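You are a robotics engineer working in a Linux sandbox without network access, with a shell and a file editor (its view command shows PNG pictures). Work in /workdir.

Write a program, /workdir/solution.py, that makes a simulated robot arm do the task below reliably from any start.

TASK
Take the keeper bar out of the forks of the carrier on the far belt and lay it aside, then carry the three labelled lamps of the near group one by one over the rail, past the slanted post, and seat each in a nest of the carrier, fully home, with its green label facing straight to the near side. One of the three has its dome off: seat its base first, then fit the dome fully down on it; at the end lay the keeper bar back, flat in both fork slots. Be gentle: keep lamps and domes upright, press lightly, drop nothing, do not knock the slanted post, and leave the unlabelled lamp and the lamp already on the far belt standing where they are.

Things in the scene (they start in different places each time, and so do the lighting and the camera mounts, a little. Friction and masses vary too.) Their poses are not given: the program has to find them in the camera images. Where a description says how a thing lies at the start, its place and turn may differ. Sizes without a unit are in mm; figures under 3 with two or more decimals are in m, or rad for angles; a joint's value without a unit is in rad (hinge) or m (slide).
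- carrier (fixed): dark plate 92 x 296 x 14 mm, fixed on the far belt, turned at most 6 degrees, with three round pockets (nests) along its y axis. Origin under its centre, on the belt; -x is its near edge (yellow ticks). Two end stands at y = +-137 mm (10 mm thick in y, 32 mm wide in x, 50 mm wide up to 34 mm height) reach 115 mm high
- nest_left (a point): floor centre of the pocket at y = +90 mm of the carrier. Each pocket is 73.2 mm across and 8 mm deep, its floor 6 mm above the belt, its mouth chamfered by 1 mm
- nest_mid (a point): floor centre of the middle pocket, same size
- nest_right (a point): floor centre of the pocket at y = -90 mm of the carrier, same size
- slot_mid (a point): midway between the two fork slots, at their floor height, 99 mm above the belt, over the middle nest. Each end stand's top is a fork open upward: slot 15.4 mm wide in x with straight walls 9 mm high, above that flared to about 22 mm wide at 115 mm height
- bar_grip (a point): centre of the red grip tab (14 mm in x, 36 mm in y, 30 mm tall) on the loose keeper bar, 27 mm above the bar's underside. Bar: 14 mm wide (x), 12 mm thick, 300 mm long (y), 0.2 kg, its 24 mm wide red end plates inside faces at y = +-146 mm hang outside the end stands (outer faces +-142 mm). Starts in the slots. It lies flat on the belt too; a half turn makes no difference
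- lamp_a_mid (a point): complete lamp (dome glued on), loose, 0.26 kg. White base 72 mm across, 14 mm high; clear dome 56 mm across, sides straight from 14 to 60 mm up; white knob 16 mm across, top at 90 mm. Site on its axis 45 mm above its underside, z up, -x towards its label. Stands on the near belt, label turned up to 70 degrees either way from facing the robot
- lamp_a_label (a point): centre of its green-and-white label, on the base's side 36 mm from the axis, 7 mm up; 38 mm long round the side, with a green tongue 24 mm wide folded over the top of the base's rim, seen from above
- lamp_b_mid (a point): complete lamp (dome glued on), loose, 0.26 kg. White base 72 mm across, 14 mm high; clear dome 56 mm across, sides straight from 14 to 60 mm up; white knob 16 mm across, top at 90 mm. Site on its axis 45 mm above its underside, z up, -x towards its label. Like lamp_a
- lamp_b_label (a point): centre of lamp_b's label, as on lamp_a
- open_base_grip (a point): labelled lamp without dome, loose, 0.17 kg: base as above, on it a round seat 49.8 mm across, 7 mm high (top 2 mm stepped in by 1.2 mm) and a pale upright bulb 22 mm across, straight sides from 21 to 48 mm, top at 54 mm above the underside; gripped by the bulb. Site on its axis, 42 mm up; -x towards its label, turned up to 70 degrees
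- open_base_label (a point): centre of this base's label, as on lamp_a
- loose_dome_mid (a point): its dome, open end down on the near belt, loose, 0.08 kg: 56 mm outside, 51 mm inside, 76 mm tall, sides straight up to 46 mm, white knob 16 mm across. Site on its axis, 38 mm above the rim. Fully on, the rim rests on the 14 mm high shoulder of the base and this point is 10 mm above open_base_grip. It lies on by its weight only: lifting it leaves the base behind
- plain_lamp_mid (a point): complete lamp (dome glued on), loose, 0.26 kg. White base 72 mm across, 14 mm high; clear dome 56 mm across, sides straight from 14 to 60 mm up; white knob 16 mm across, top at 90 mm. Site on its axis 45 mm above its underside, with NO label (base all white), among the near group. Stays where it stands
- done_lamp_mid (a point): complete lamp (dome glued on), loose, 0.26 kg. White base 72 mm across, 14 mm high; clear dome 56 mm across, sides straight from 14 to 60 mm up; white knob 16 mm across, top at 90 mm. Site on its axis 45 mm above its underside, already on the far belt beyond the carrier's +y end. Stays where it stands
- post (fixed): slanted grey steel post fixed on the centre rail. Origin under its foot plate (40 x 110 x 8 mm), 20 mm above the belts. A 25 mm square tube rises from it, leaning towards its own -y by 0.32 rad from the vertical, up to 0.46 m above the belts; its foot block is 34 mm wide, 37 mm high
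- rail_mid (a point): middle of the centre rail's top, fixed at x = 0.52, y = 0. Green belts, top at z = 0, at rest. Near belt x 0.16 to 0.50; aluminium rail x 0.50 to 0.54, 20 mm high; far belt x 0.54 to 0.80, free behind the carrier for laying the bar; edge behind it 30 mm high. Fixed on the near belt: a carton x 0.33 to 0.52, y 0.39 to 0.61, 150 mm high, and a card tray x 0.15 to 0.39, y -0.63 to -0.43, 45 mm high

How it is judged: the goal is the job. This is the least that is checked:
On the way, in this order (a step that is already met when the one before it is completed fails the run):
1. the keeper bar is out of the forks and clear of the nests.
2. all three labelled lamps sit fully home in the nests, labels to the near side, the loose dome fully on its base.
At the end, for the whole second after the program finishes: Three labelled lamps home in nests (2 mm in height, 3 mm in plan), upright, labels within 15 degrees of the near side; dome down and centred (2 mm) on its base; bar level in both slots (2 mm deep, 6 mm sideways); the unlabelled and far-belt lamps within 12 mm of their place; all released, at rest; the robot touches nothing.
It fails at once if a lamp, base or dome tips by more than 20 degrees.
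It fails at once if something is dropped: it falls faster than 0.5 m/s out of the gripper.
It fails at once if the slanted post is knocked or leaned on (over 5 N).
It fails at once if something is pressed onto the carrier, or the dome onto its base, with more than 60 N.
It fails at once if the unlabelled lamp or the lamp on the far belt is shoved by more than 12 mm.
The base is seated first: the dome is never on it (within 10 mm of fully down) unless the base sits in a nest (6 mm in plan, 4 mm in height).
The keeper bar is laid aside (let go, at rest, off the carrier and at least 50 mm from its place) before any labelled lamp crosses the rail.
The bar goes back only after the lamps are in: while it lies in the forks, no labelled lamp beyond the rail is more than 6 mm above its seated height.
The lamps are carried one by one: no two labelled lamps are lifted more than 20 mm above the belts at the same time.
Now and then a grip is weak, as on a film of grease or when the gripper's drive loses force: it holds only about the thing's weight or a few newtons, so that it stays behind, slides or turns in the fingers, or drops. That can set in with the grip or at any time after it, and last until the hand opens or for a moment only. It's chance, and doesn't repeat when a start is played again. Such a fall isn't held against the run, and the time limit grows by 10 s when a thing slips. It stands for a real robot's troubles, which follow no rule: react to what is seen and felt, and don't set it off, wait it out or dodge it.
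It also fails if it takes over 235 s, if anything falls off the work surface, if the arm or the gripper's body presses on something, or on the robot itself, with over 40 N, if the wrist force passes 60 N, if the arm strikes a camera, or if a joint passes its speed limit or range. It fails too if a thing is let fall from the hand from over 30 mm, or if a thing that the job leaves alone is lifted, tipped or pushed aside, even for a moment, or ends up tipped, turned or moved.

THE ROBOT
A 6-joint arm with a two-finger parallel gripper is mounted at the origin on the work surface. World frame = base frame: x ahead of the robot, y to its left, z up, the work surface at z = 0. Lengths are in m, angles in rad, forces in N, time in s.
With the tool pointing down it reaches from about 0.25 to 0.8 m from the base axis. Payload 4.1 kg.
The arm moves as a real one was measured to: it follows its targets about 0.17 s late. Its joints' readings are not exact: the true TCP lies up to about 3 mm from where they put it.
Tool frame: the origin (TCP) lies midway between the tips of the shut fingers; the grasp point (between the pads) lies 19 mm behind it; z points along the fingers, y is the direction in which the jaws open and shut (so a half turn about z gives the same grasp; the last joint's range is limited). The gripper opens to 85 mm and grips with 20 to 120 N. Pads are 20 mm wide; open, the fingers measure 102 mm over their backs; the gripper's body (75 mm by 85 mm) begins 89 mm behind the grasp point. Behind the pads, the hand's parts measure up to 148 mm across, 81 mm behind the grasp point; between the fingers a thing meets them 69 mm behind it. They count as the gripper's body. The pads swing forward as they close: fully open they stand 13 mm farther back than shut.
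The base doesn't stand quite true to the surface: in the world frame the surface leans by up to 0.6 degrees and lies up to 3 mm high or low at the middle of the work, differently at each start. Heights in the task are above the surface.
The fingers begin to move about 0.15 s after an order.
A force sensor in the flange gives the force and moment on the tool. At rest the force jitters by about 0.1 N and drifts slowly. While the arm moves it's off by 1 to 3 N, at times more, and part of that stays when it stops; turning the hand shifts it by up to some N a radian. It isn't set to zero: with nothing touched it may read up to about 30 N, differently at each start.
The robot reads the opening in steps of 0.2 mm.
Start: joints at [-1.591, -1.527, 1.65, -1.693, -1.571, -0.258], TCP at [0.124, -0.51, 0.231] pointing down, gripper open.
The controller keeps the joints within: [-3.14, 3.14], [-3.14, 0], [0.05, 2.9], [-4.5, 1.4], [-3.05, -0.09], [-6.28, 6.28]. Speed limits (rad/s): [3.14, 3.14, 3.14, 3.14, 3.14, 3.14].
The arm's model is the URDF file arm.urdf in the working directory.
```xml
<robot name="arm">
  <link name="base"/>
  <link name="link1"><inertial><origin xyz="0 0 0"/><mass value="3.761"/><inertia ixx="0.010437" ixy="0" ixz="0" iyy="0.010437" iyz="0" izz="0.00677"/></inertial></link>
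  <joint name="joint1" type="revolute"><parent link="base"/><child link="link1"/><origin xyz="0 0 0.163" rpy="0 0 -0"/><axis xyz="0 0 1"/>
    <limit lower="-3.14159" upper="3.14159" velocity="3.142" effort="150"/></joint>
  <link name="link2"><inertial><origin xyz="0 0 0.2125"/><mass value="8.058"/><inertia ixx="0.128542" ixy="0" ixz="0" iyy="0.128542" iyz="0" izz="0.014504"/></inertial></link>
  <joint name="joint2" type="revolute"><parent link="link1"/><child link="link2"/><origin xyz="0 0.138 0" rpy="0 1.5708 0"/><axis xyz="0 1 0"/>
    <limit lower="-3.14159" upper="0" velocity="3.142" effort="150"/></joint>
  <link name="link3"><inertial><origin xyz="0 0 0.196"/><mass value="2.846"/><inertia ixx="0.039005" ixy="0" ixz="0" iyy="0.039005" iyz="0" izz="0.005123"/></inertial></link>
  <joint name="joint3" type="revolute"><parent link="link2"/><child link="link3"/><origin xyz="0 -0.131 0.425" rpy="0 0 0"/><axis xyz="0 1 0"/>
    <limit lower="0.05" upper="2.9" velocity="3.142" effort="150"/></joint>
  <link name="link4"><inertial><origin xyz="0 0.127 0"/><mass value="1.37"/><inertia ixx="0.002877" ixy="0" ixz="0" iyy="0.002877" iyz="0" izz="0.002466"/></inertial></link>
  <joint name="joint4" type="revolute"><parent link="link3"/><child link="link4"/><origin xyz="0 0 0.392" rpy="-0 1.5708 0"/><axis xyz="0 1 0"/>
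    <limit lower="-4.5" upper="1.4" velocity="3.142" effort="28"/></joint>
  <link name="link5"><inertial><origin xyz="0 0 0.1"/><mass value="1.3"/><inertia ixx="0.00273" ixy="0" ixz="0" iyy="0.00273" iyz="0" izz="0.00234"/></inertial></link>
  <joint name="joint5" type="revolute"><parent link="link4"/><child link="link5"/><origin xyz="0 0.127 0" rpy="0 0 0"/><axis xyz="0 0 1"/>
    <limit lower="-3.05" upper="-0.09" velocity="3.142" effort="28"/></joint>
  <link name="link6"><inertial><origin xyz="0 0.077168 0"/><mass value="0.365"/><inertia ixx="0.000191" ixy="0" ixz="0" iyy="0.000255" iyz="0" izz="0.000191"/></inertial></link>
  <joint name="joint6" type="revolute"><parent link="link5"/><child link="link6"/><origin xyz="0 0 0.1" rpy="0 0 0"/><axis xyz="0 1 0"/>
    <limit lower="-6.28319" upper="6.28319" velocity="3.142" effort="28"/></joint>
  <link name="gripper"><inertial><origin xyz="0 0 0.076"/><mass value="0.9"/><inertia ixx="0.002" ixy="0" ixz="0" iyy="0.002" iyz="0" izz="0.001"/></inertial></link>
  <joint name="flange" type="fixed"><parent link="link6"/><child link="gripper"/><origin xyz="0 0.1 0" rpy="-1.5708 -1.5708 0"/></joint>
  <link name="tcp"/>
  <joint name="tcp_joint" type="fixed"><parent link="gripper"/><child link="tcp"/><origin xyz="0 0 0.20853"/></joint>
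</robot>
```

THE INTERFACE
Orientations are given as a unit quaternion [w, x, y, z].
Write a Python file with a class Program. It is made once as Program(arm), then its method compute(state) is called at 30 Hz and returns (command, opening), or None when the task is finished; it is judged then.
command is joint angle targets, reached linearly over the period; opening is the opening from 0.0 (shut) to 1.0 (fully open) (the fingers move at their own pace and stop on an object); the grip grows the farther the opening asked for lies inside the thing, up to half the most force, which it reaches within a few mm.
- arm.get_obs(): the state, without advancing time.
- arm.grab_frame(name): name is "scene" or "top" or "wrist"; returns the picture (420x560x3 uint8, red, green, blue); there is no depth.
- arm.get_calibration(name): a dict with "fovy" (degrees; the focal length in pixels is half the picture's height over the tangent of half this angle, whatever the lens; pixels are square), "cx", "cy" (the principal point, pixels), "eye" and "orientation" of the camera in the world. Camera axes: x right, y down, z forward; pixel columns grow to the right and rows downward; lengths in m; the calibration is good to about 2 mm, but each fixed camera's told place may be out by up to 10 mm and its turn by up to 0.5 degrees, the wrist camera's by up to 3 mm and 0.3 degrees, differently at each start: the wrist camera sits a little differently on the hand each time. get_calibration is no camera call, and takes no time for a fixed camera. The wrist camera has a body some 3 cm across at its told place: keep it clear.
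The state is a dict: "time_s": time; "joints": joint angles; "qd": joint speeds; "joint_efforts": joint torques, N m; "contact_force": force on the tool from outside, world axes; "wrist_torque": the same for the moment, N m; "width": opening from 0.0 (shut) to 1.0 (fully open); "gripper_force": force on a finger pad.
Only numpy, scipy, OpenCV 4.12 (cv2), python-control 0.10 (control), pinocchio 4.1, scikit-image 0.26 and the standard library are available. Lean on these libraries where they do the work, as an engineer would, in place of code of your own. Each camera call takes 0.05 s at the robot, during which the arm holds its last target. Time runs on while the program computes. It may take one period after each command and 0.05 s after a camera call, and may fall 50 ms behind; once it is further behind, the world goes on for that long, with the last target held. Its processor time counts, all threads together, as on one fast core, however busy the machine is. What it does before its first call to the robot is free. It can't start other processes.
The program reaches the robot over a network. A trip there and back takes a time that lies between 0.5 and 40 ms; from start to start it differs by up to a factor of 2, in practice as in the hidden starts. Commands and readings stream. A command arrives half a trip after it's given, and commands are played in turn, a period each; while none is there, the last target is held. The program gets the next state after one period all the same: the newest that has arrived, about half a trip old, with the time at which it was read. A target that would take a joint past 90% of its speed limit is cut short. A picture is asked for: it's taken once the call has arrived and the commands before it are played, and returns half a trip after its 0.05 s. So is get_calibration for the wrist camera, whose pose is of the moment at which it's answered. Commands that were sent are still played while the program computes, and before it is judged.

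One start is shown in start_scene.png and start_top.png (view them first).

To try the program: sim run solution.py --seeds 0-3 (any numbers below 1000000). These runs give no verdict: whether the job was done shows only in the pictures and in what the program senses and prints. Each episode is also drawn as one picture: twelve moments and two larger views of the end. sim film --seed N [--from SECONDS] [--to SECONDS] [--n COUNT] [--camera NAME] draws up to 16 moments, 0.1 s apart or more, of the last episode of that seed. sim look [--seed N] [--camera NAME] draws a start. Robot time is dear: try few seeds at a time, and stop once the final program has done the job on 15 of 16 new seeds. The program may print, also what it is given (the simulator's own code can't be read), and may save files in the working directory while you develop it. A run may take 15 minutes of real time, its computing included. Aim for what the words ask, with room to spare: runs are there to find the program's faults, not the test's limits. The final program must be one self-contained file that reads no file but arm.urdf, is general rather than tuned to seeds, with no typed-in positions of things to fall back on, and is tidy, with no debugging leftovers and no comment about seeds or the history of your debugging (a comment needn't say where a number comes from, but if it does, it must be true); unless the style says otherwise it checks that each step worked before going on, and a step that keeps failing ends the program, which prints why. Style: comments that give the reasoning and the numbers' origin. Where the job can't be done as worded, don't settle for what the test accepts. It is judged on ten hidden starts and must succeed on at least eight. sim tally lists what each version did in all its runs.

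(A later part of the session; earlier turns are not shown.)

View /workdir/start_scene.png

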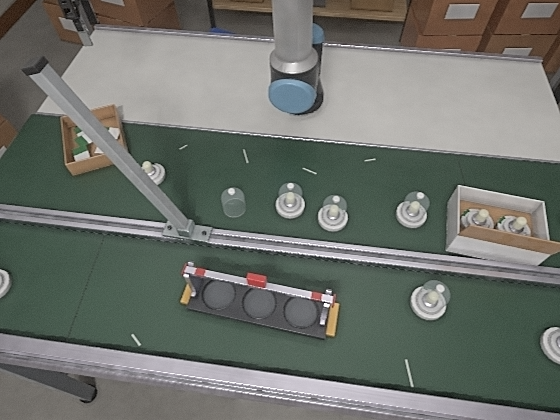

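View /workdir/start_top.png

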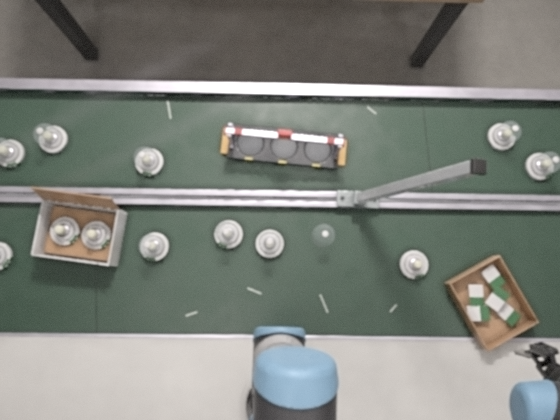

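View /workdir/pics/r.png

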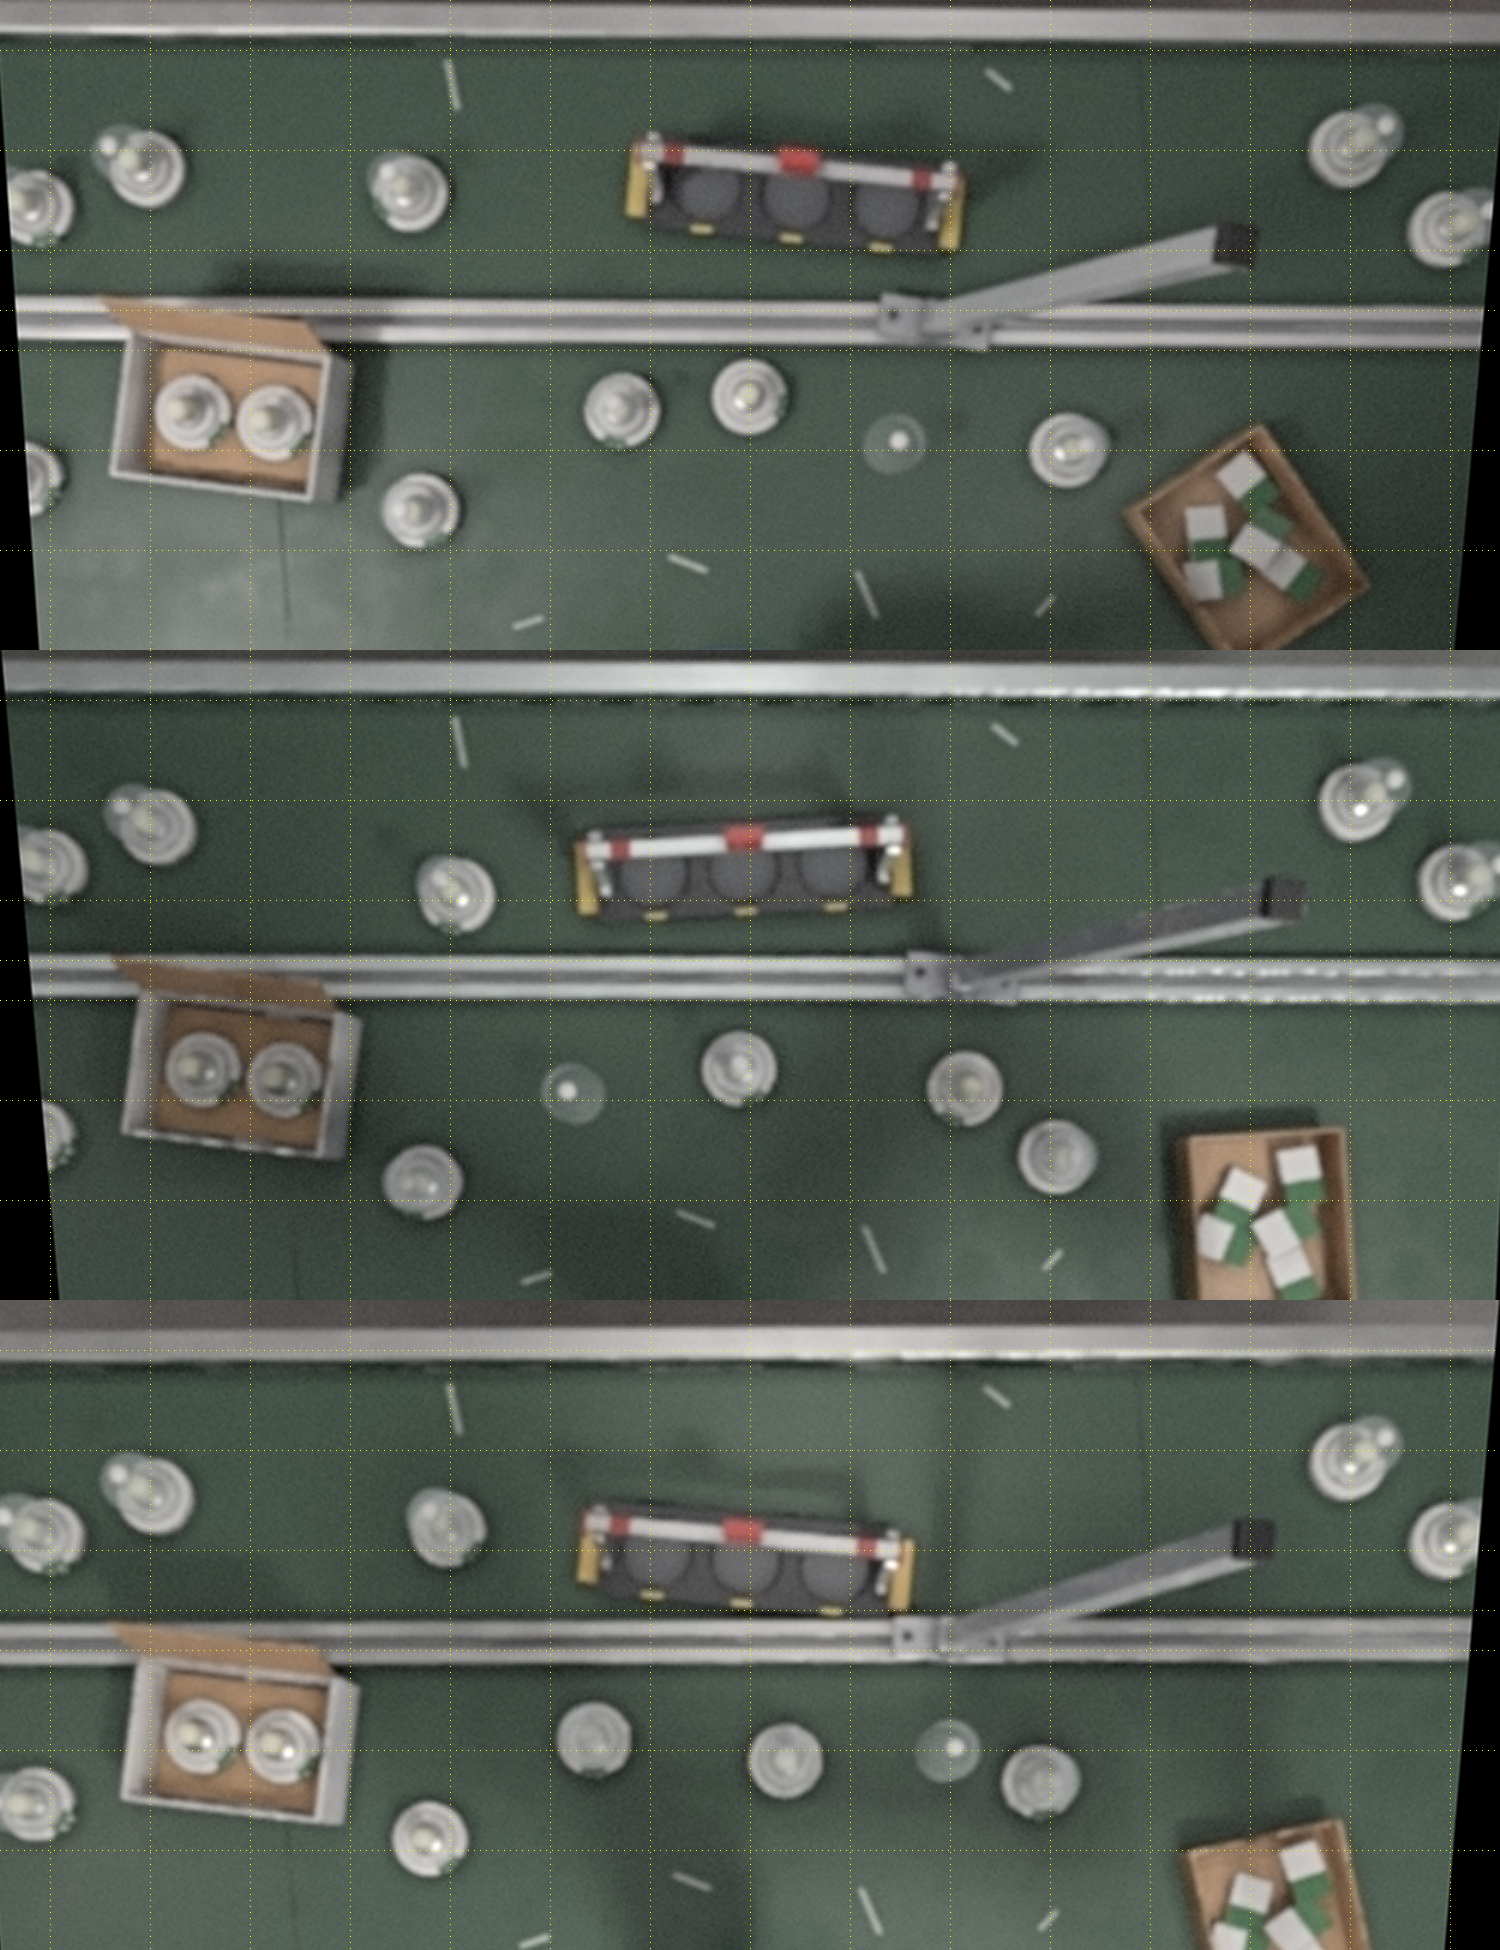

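```bash
cd /workdir; ls dev data; cat > dev/k.py <<'E'
import pinocchio as pin, numpy as np, pickle
from scipy.spatial.transform import Rotation as Ro
np.set_printoptions(precision=5,suppress=True)
m=pin.buildModelFromUrdf('arm.urdf'); d=m.createData(); f=m.getFrameId('tcp')
D=pickle.load(open('data/start0.pkl','rb'))
pin.framesForwardKinematics(m,d,D['obs']['joints']); T=d.oMf[f].homogeneous; print(T)
c=D['wrist'][1]; C=np.eye(4); C[:3,:3]=Ro.from_quat(np.roll(c['orientation'],-1)).as_matrix(); C[:3,3]=c['eye']
print(np.linalg.inv(T)@C)
for i in range(7): print(i,d.oMi[i].translation)
E
python3 dev/k.py
```

```text
data:
start0.pkl
start1.pkl
start10.pkl
start11.pkl
start2.pkl
start3.pkl
start4.pkl
start5.pkl
start6.pkl
start7.pkl
start8.pkl
start9.pkl

dev:
mont.py
rect.py
snap.py
[[ 0.23558 -0.97185 -0.       0.12366]
 [-0.97185 -0.23558  0.00011 -0.51021]
 [-0.00011 -0.00002 -1.       0.23115]
 [ 0.       0.       0.       1.     ]]
[[ 0.00061 -0.97409 -0.22616  0.06672]
 [ 1.       0.00058  0.00018 -0.00053]
 [-0.00004 -0.22616  0.97409 -0.18907]
 [ 0.       0.       0.       1.     ]]
0 [0. 0. 0.]
1 [0.    0.    0.163]
2 [ 0.13797 -0.0028   0.163  ]
3 [ 0.00662 -0.0187   0.58759]
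4 [-0.00128 -0.40768  0.53969]
5 [ 0.12569 -0.41026  0.53969]
6 [ 0.12366 -0.51024  0.53968]
```

```bash
cd /workdir; cat > dev/core0.py <<'E'
import numpy as np, cv2, pinocchio as pin, pickle, time
from scipy.spatial.transform import Rotation
from scipy import ndimage
DT=1/30
def pose(R,p):
    T=np.eye(4);T[:3,:3]=R;T[:3,3]=p;return T
def tool_pose(h):
    return pose(Rotation.from_euler('ZYX',[h[3],h[4],np.pi]).as_matrix(),h[:3])
def campose(c): return pose(Rotation.from_quat(np.roll(c['orientation'],-1)).as_matrix(),c['eye'])
class View:
    def __init__(s,im,c,T=None,k1=0):
        s.im=im;s.T=campose(c) if T is None else T;s.f=210/np.tan(np.radians(c['fovy'])/2);s.c=np.array([c['cx'],c['cy']]);s.k1=k1
    def project(s,P):
        p=(P-s.T[:3,3])@s.T[:3,:3];n=p[...,:2]/p[...,2:]
        return n*(1+s.k1*(n*n).sum(-1,keepdims=True))*s.f+s.c
    def plan(s,xs,ys,z):
        X,Y=np.meshgrid(xs,ys,indexing='ij');uv=s.project(np.stack([X,Y,X*0+z],-1)).astype('f4')
        return cv2.remap(s.im.astype('f4'),uv[...,0],uv[...,1],cv2.INTER_LINEAR,borderMode=cv2.BORDER_REPLICATE)
def ringscore(g,r0,r1,q):
    o=[]
    for a in np.arange(16)*np.pi/8:
        sh=lambda r:cv2.warpAffine(g,np.float32([[1,0,r*np.cos(a)],[0,1,r*np.sin(a)]]),g.shape[::-1],borderMode=cv2.BORDER_REPLICATE)
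        o.append(sh(r0)-sh(r1))
    return np.sort(o,0)[q]
def peaks(S,xs,ys,n,sep):
    S=S.copy();X,Y=np.meshgrid(xs,ys,indexing='ij');o=[]
    for _ in range(n):
        i=np.unravel_index(S.argmax(),S.shape);o.append((X[i],Y[i],S[i]));S[np.hypot(X-X[i],Y-Y[i])<sep]=-9
    return np.array(o)
def survey(v):
    xs=np.arange(.15,.55,.002);ys=np.arange(-.47,.45,.002);X,Y=np.meshgrid(xs,ys,indexing='ij')
    ok=(X>.2)&(X<.485)&(Y>-.41)&(Y<.39)
    g=np.log(cv2.GaussianBlur(v.plan(xs,ys,.014).min(-1),(0,0),1)+5)
    L=peaks(np.where(ok,ringscore(g,14.5,21.5,4),-9),xs,ys,5,.06)
    g=np.log(cv2.GaussianBlur(v.plan(xs,ys,.07).min(-1),(0,0),1)+5)
    for l in L[:4]: ok&=np.hypot(X-l[0],Y-l[1])>.06
    K=peaks(np.where(ok,ringscore(g,1.5,7,1),-9),xs,ys,2,.04)
    xs=np.arange(.54,.8,.002);ys=np.arange(-.35,.35,.002)
    p=v.plan(xs,ys,.135);red=(p[...,0]-np.maximum(p[...,1],p[...,2])*1.6>0).astype('f4')
    B=peaks(cv2.GaussianBlur(red,(0,0),6),xs,ys,2,.05)
    return L,K,B
class Base:
    def __init__(s,arm):
        s.m=pin.buildModelFromUrdf('arm.urdf');s.d=s.m.createData();s.fid=s.m.getFrameId('tcp')
        s.arm=arm;s.st=arm.get_obs();s.q=np.array(s.st['joints']);T=s.fk(s.q)
        s.h=np.r_[T[:3,3],np.arctan2(T[1,0],T[0,0]),0];s.open=1.;s.log=[];s.shots=[];s.gen=s.run()
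    def fk(s,q):
        pin.framesForwardKinematics(s.m,s.d,q);return s.d.oMf[s.fid].homogeneous.copy()
    def ik(s,T,q):
        G=pin.SE3(T)
        for _ in range(30):
            e=pin.log6(pin.SE3(s.fk(q)).actInv(G)).vector
            if abs(e).max()<1e-6:break
            q=q+np.linalg.solve(pin.computeFrameJacobian(s.m,s.d,q,s.fid),e)
        return q
    def compute(s,st):
        s.st=st;s.log.append(dict(st,h=s.h.copy(),tcp=s.fk(st['joints']),open=s.open))
        try: next(s.gen)
        except StopIteration:
            pickle.dump((s.shots,s.log),open('data/%s_%.5f.pkl'%(s.name,s.arm.get_calibration('top')['eye'][0]),'wb'));return None
        s.q=s.ik(tool_pose(s.h),s.q);return s.q,s.open
    def move(s,h,v=.25):
        a=s.h.copy();h=np.array(h,float);n=int(max(np.linalg.norm(h[:3]-a[:3])/v*1.5,abs(h[3]-a[3])/1.2,.5)/DT)
        for i in range(1,n+1):
            u=i/n;s.h=a+(h-a)*u*u*(3-2*u);yield
    def wait(s,t):
        for _ in range(int(t/DT)):yield
    def shot(s,tag,cam='wrist'):
        yield from s.wait(.5)
        s.shots.append((tag,s.arm.grab_frame(cam),s.arm.get_calibration(cam),s.fk(s.st['joints']),s.h.copy()))
E
cat dev/core0.py > dev/look.py; cat >> dev/look.py <<'E'
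class Program(Base):
    name='look'
    def run(s):
        yield from s.shot('top','top')
        L,K,B=survey(View(*s.shots[0][1:3]));print(L,K,B)
        P=np.vstack([L[:4],K[:1]]);P=P[np.argsort(P[:,1])];q=np.pi/2
        yield from s.move([.3,-.35,.2,-q,0])
        for p in P:
            yield from s.move([min(p[0],.39 if p[1]<-.1 else 1),min(p[1],.3),.125,-q,0]);yield from s.shot('item')
        yield from s.move([P[3,0],P[3,1],.125,q,0]);yield from s.shot('item')
        b=B[0]
        for h in ([b[0],b[1],.17,q,0],[b[0],b[1]+.08,.17,q,0],[b[0]+.06,b[1]+.02,.17,0,0],[b[0],b[1]+.02,.17,0,0],[b[0],b[1],.17,2*q,0],[b[0]-.06,b[1],.17,2*q,0]):
            yield from s.move(h);yield from s.shot('carrier')
E
cat > dev/t1.py <<'E'
from core0 import *
np.set_printoptions(precision=3,suppress=True,linewidth=200)
for i in range(12):
    d=pickle.load(open('data/start%d.pkl'%i,'rb'));t=time.time();L,K,B=survey(View(*d['top']));print(i,L[:,2],K.ravel(),B.ravel(),time.time()-t)
E
python3 dev/t1.py; sim run dev/look.py --seeds 8-11
```

```text
0 [0.896 0.775 0.775 0.598 0.199] [ 0.406 -0.142  0.56   0.272 -0.106  0.349] [ 0.656 -0.046  0.539  0.662  0.068  0.112] 0.09128189086914062
1 [0.822 0.805 0.797 0.744 0.15 ] [ 0.45   0.056  0.519  0.236 -0.268  0.349] [0.636 0.018 0.507 0.62  0.13  0.043] 0.07384610176086426
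2 [0.885 0.854 0.751 0.594 0.275] [ 0.414 -0.18   0.527  0.252 -0.282  0.338] [ 0.662  0.03   0.452  0.648 -0.082  0.15 ] 0.07258868217468262
3 [0.829 0.789 0.729 0.676 0.143] [ 0.416 -0.106  0.521  0.244 -0.29   0.398] [ 0.624 -0.048  0.441  0.622 -0.16   0.084] 0.07094764709472656
4 [0.868 0.823 0.804 0.75  0.206] [ 0.39  -0.142  0.402  0.28   0.07   0.374] [0.66  0.01  0.469 0.666 0.12  0.108] 0.0715184211730957
5 [0.948 0.862 0.75  0.548 0.236] [ 0.366 -0.292  0.466  0.268 -0.104  0.302] [ 0.654  0.01   0.454  0.642 -0.1    0.03 ] 0.07012486457824707
6 [0.791 0.776 0.738 0.683 0.198] [ 0.322 -0.36   0.346  0.284  0.062  0.293] [ 0.644 -0.018  0.38   0.644  0.032  0.001] 0.07316875457763672
7 [0.818 0.766 0.729 0.685 0.245] [ 0.384 -0.272  0.468  0.244 -0.286  0.377] [ 0.654  0.02   0.336  0.64  -0.028  0.   ] 0.07079100608825684
8 [0.923 0.854 0.836 0.793 0.293] [0.406 0.176 0.585 0.278 0.04  0.337] [0.63  0.006 0.342 0.622 0.12  0.056] 0.07474517822265625
9 [0.862 0.747 0.742 0.497 0.226] [ 0.432 -0.128  0.531  0.278 -0.102  0.336] [ 0.64  -0.034  0.453  0.626  0.078  0.133] 0.07066583633422852
10 [0.809 0.784 0.739 0.725 0.101] [ 0.322  0.31   0.443  0.242 -0.28   0.3  ] [ 0.656 -0.036  0.462  0.642 -0.146  0.072] 0.07380032539367676
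11 [0.902 0.856 0.854 0.828 0.38 ] [ 0.398 -0.196  0.434  0.274  0.066  0.305] [0.59  0.008 0.371 0.596 0.12  0.068] 0.07141399383544922
seed 8: ran (24.47 s, 0.09 s of it while the program computed)
  peaks (forces smoothed over 0.04 s; joint_speed as a share of its limit): {'wrist_N': 1.22, 'joint_speed': 0.63}
  printed:
    [[ 0.318       0.326       0.9179945 ]
     [ 0.412      -0.214       0.85108519]
     [ 0.432       0.012       0.84936333]
     [ 0.344      -0.306       0.79704714]
     [ 0.408       0.176       0.29134846]] [[0.406      0.176      0.58452606]
     [0.278      0.04       0.3122263 ]] [[0.63       0.006      0.34107202]
     [0.62       0.12       0.05567807]]
seed 9: ran (24.57 s, 0.09 s of it while the program computed)
  peaks (forces smoothed over 0.04 s; joint_speed as a share of its limit): {'wrist_N': 1.22, 'joint_speed': 0.64}
  printed:
    [[ 0.462       0.048       0.88562775]
     [ 0.444       0.15        0.75829935]
     [ 0.356      -0.322       0.75506973]
     [ 0.344       0.332       0.49211359]
     [ 0.432      -0.132       0.21930265]] [[ 0.432      -0.128       0.51975632]
     [ 0.278      -0.102       0.34424257]] [[ 0.64       -0.034       0.45961836]
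     [ 0.626       0.078       0.13045436]]
seed 10: ran (24.82 s, 0.09 s of it while the program computed)
  peaks (forces smoothed over 0.04 s; joint_speed as a share of its limit): {'wrist_N': 1.17, 'joint_speed': 0.63}
  printed:
    [[ 0.444      -0.004       0.80531836]
     [ 0.4        -0.136       0.79164124]
     [ 0.332      -0.26        0.73487186]
     [ 0.382       0.176       0.72346878]
     [ 0.322       0.314       0.10507154]] [[ 0.322       0.31        0.44441414]
     [ 0.242      -0.28        0.29973602]] [[ 0.656      -0.036       0.46006972]
     [ 0.642      -0.146       0.07223471]]
seed 11: ran (24.12 s, 0.09 s of it while the program computed)
  peaks (forces smoothed over 0.04 s; joint_speed as a share of its limit): {'wrist_N': 1.25, 'joint_speed': 0.64}
  printed:
    [[ 0.412       0.156       0.90583086]
     [ 0.39       -0.036       0.86407948]
     [ 0.31        0.322       0.84545994]
     [ 0.37       -0.288       0.83560371]
     [ 0.4        -0.198       0.36431551]] [[ 0.398      -0.196       0.43278313]
     [ 0.232      -0.284       0.2991395 ]] [[0.59       0.008      0.37327921]
     [0.596      0.12       0.06805228]]
seed 8 drawn, picture: /workdir/pics/film_16_8.png
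seed 9 drawn, picture: /workdir/pics/film_16_9.png
seed 10 drawn, picture: /workdir/pics/film_16_10.png
seed 11 drawn, picture: /workdir/pics/film_16_11.png
4 run
```

```bash
cd /workdir; cat > dev/show.py <<'E'
import pickle,sys,cv2,numpy as np
S,L=pickle.load(open(sys.argv[1],'rb'))
ims=[s[1] for s in S[1:]]
while len(ims)%3: ims.append(ims[0]*0)
cv2.imwrite(sys.argv[2],np.vstack([np.hstack(ims[i:i+3]) for i in range(0,len(ims),3)])[...,::-1])
for s in S: print(s[0],np.round((s[3][:3,3]-s[4][:3])*1000,2))
E
python3 dev/show.py data/look_0.32956.pkl pics/a.png;python3 dev/show.py data/look_0.29266.pkl pics/b.png
```

View /workdir/pics/a.png

View /workdir/pics/b.png

```text
top [ 0.   -0.    0.01]
item [-0.04 -0.03  0.07]
item [-0.04 -0.07 -0.01]
item [-0.01 -0.05 -0.  ]
item [ 0.02 -0.06  0.  ]
item [ 0.05 -0.05  0.  ]
item [-0.01  0.01 -0.01]
carrier [-0.02  0.02 -0.01]
carrier [ 0.01 -0.07  0.01]
carrier [-0.02  0.01  0.  ]
carrier [0.08 0.01 0.02]
carrier [-0.01 -0.   -0.01]
carrier [0.08 0.   0.03]
top [ 0.    0.   -0.01]
item [-0.04 -0.03  0.04]
item [-0.   -0.1   0.01]
item [ 0.01 -0.06  0.01]
item [-0.01 -0.05 -0.01]
item [ 0.03 -0.04 -0.  ]
item [-0. -0.  0.]
carrier [-0.04  0.04 -0.  ]
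carrier [-0.01 -0.07 -0.  ]
carrier [-0.02  0.01 -0.01]
carrier [ 0.07 -0.   -0.01]
carrier [ 0.   -0.01 -0.  ]
carrier [0.07 0.   0.01]
```

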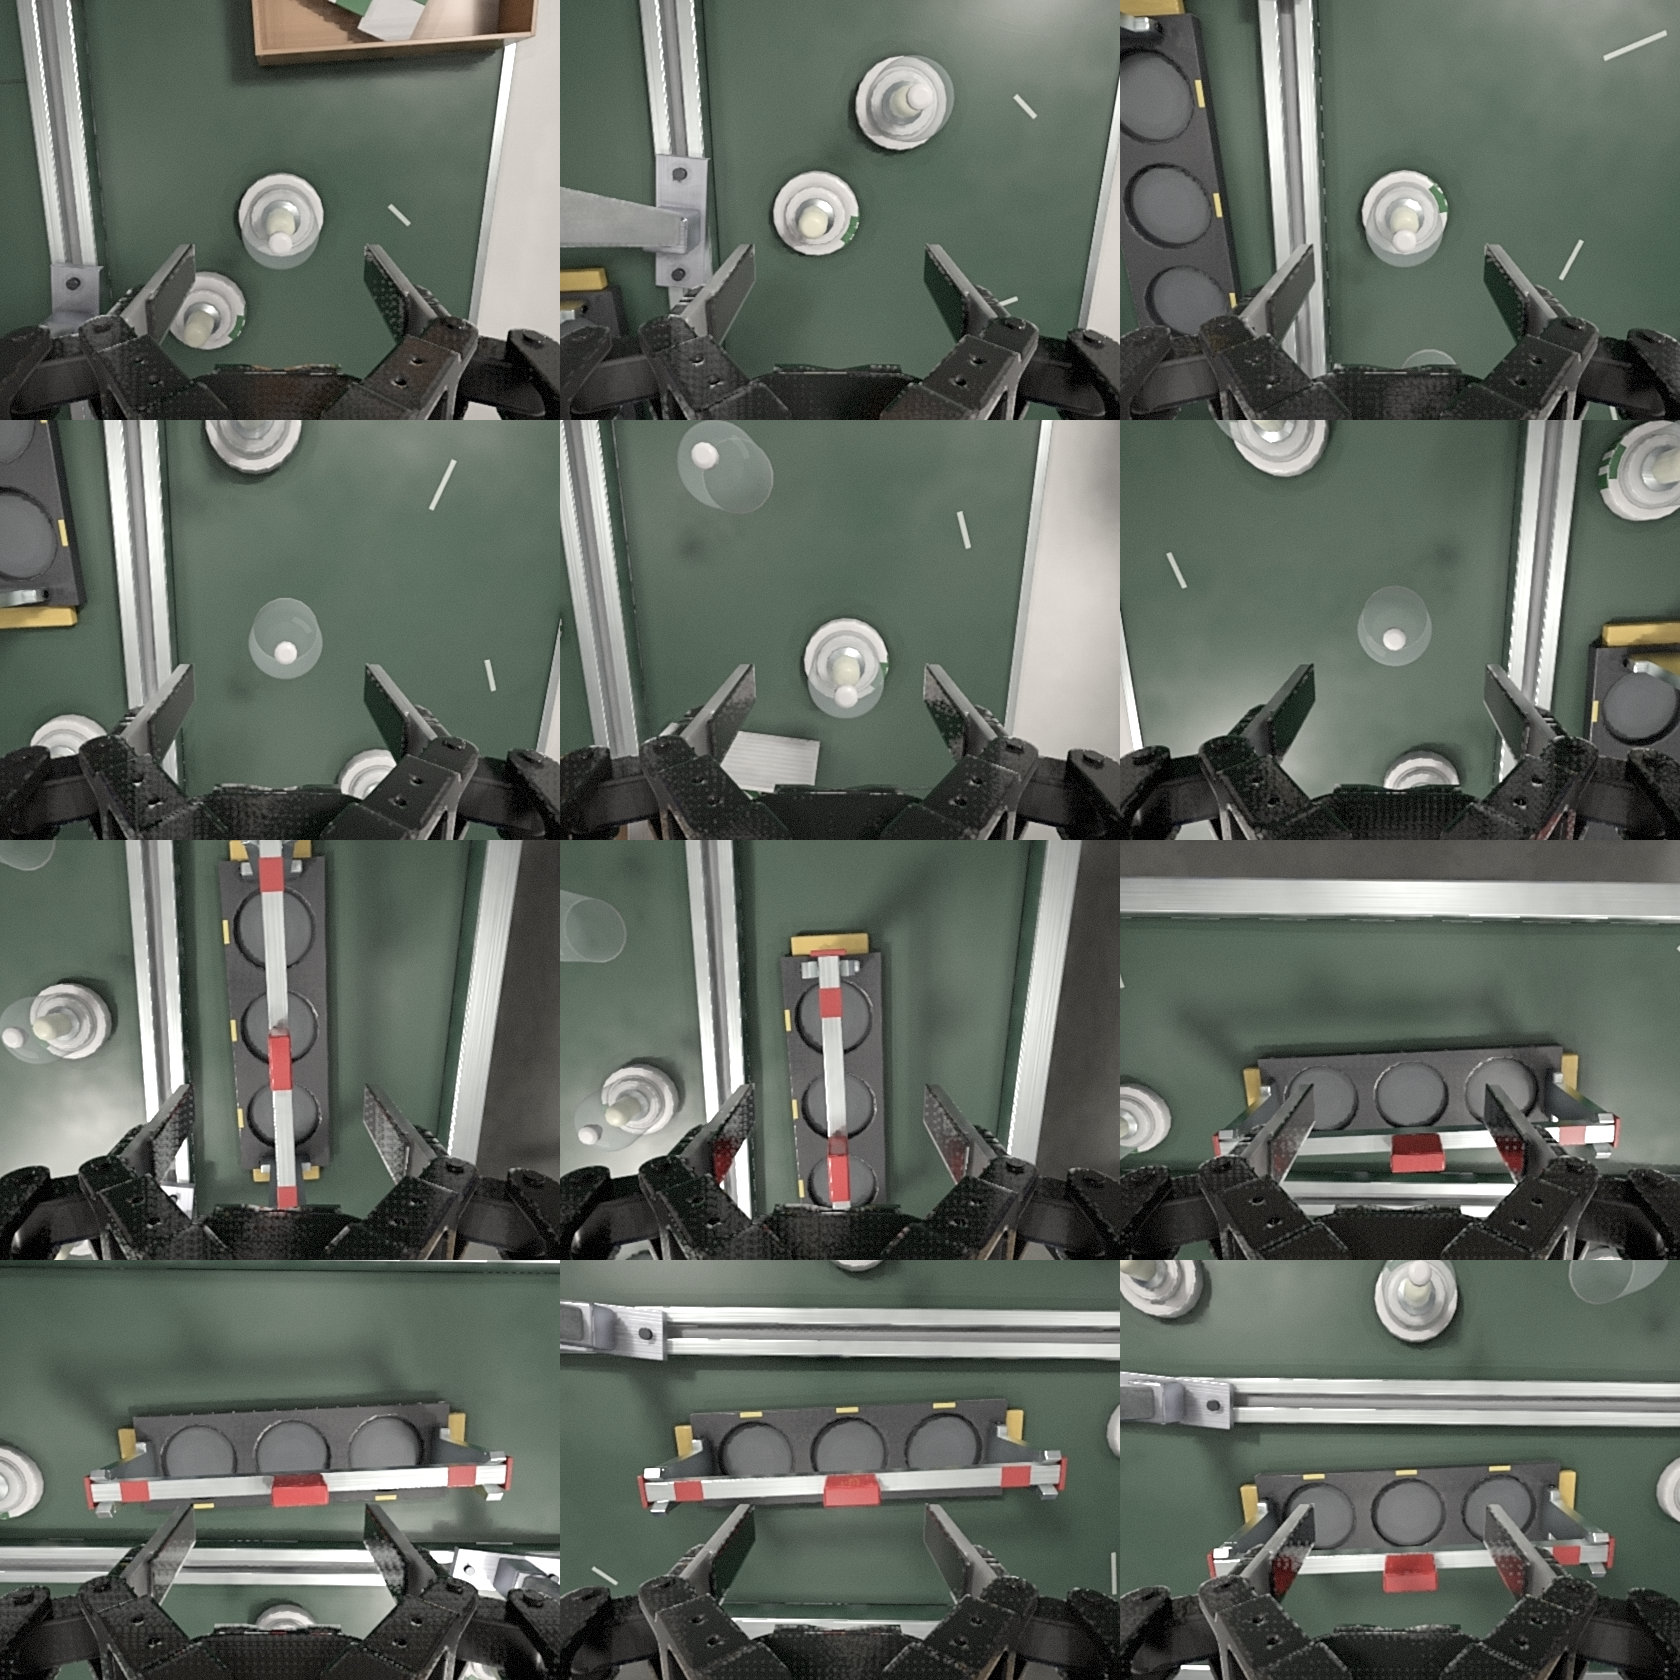

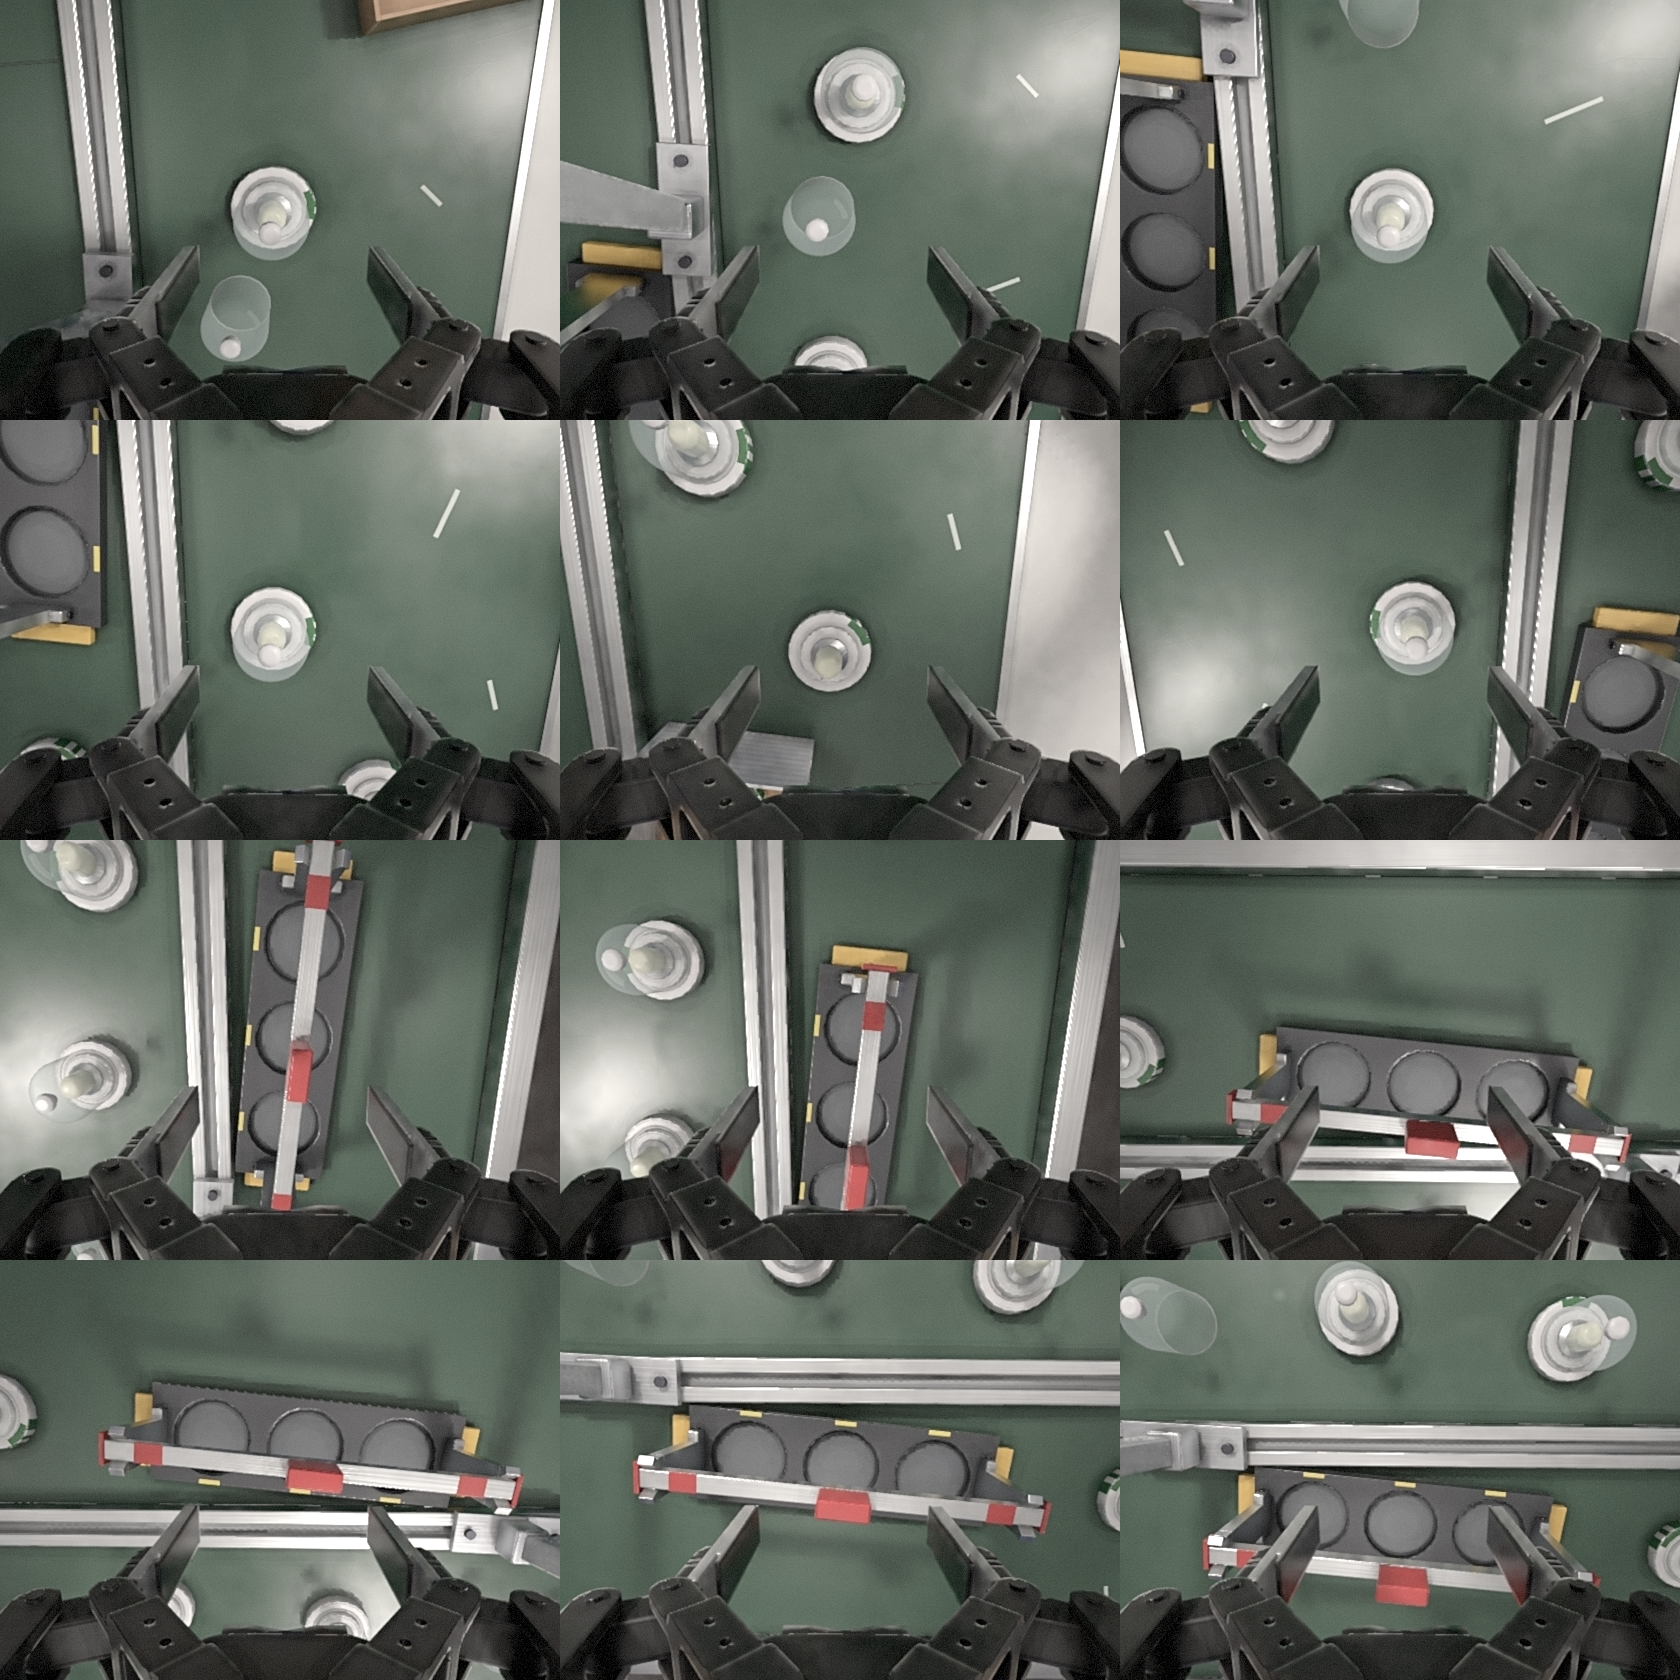

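```bash
cd /workdir; cat > dev/zoom.py <<'E'
import pickle,sys,cv2,numpy as np,glob
rows=[]
for f in sorted(glob.glob('data/look_*.pkl')):
    S,L=pickle.load(open(f,'rb'))
    rows.append(np.hstack([cv2.resize(s[1][160:300,200:340],None,fx=2.6,fy=2.6,interpolation=cv2.INTER_CUBIC) for s in S[1:6]]))
cv2.imwrite('pics/a.png',np.vstack(rows)[...,::-1])
rows=[]
for f in sorted(glob.glob('data/look_*.pkl')):
    S,L=pickle.load(open(f,'rb'))
    rows.append(cv2.resize(S[7][1][0:380,205:375],None,fx=2.8,fy=2.8,interpolation=cv2.INTER_CUBIC))
cv2.imwrite('pics/b.png',np.hstack(rows)[...,::-1])
E
python3 dev/zoom.py
```

View /workdir/pics/a.png

View /workdir/pics/b.png

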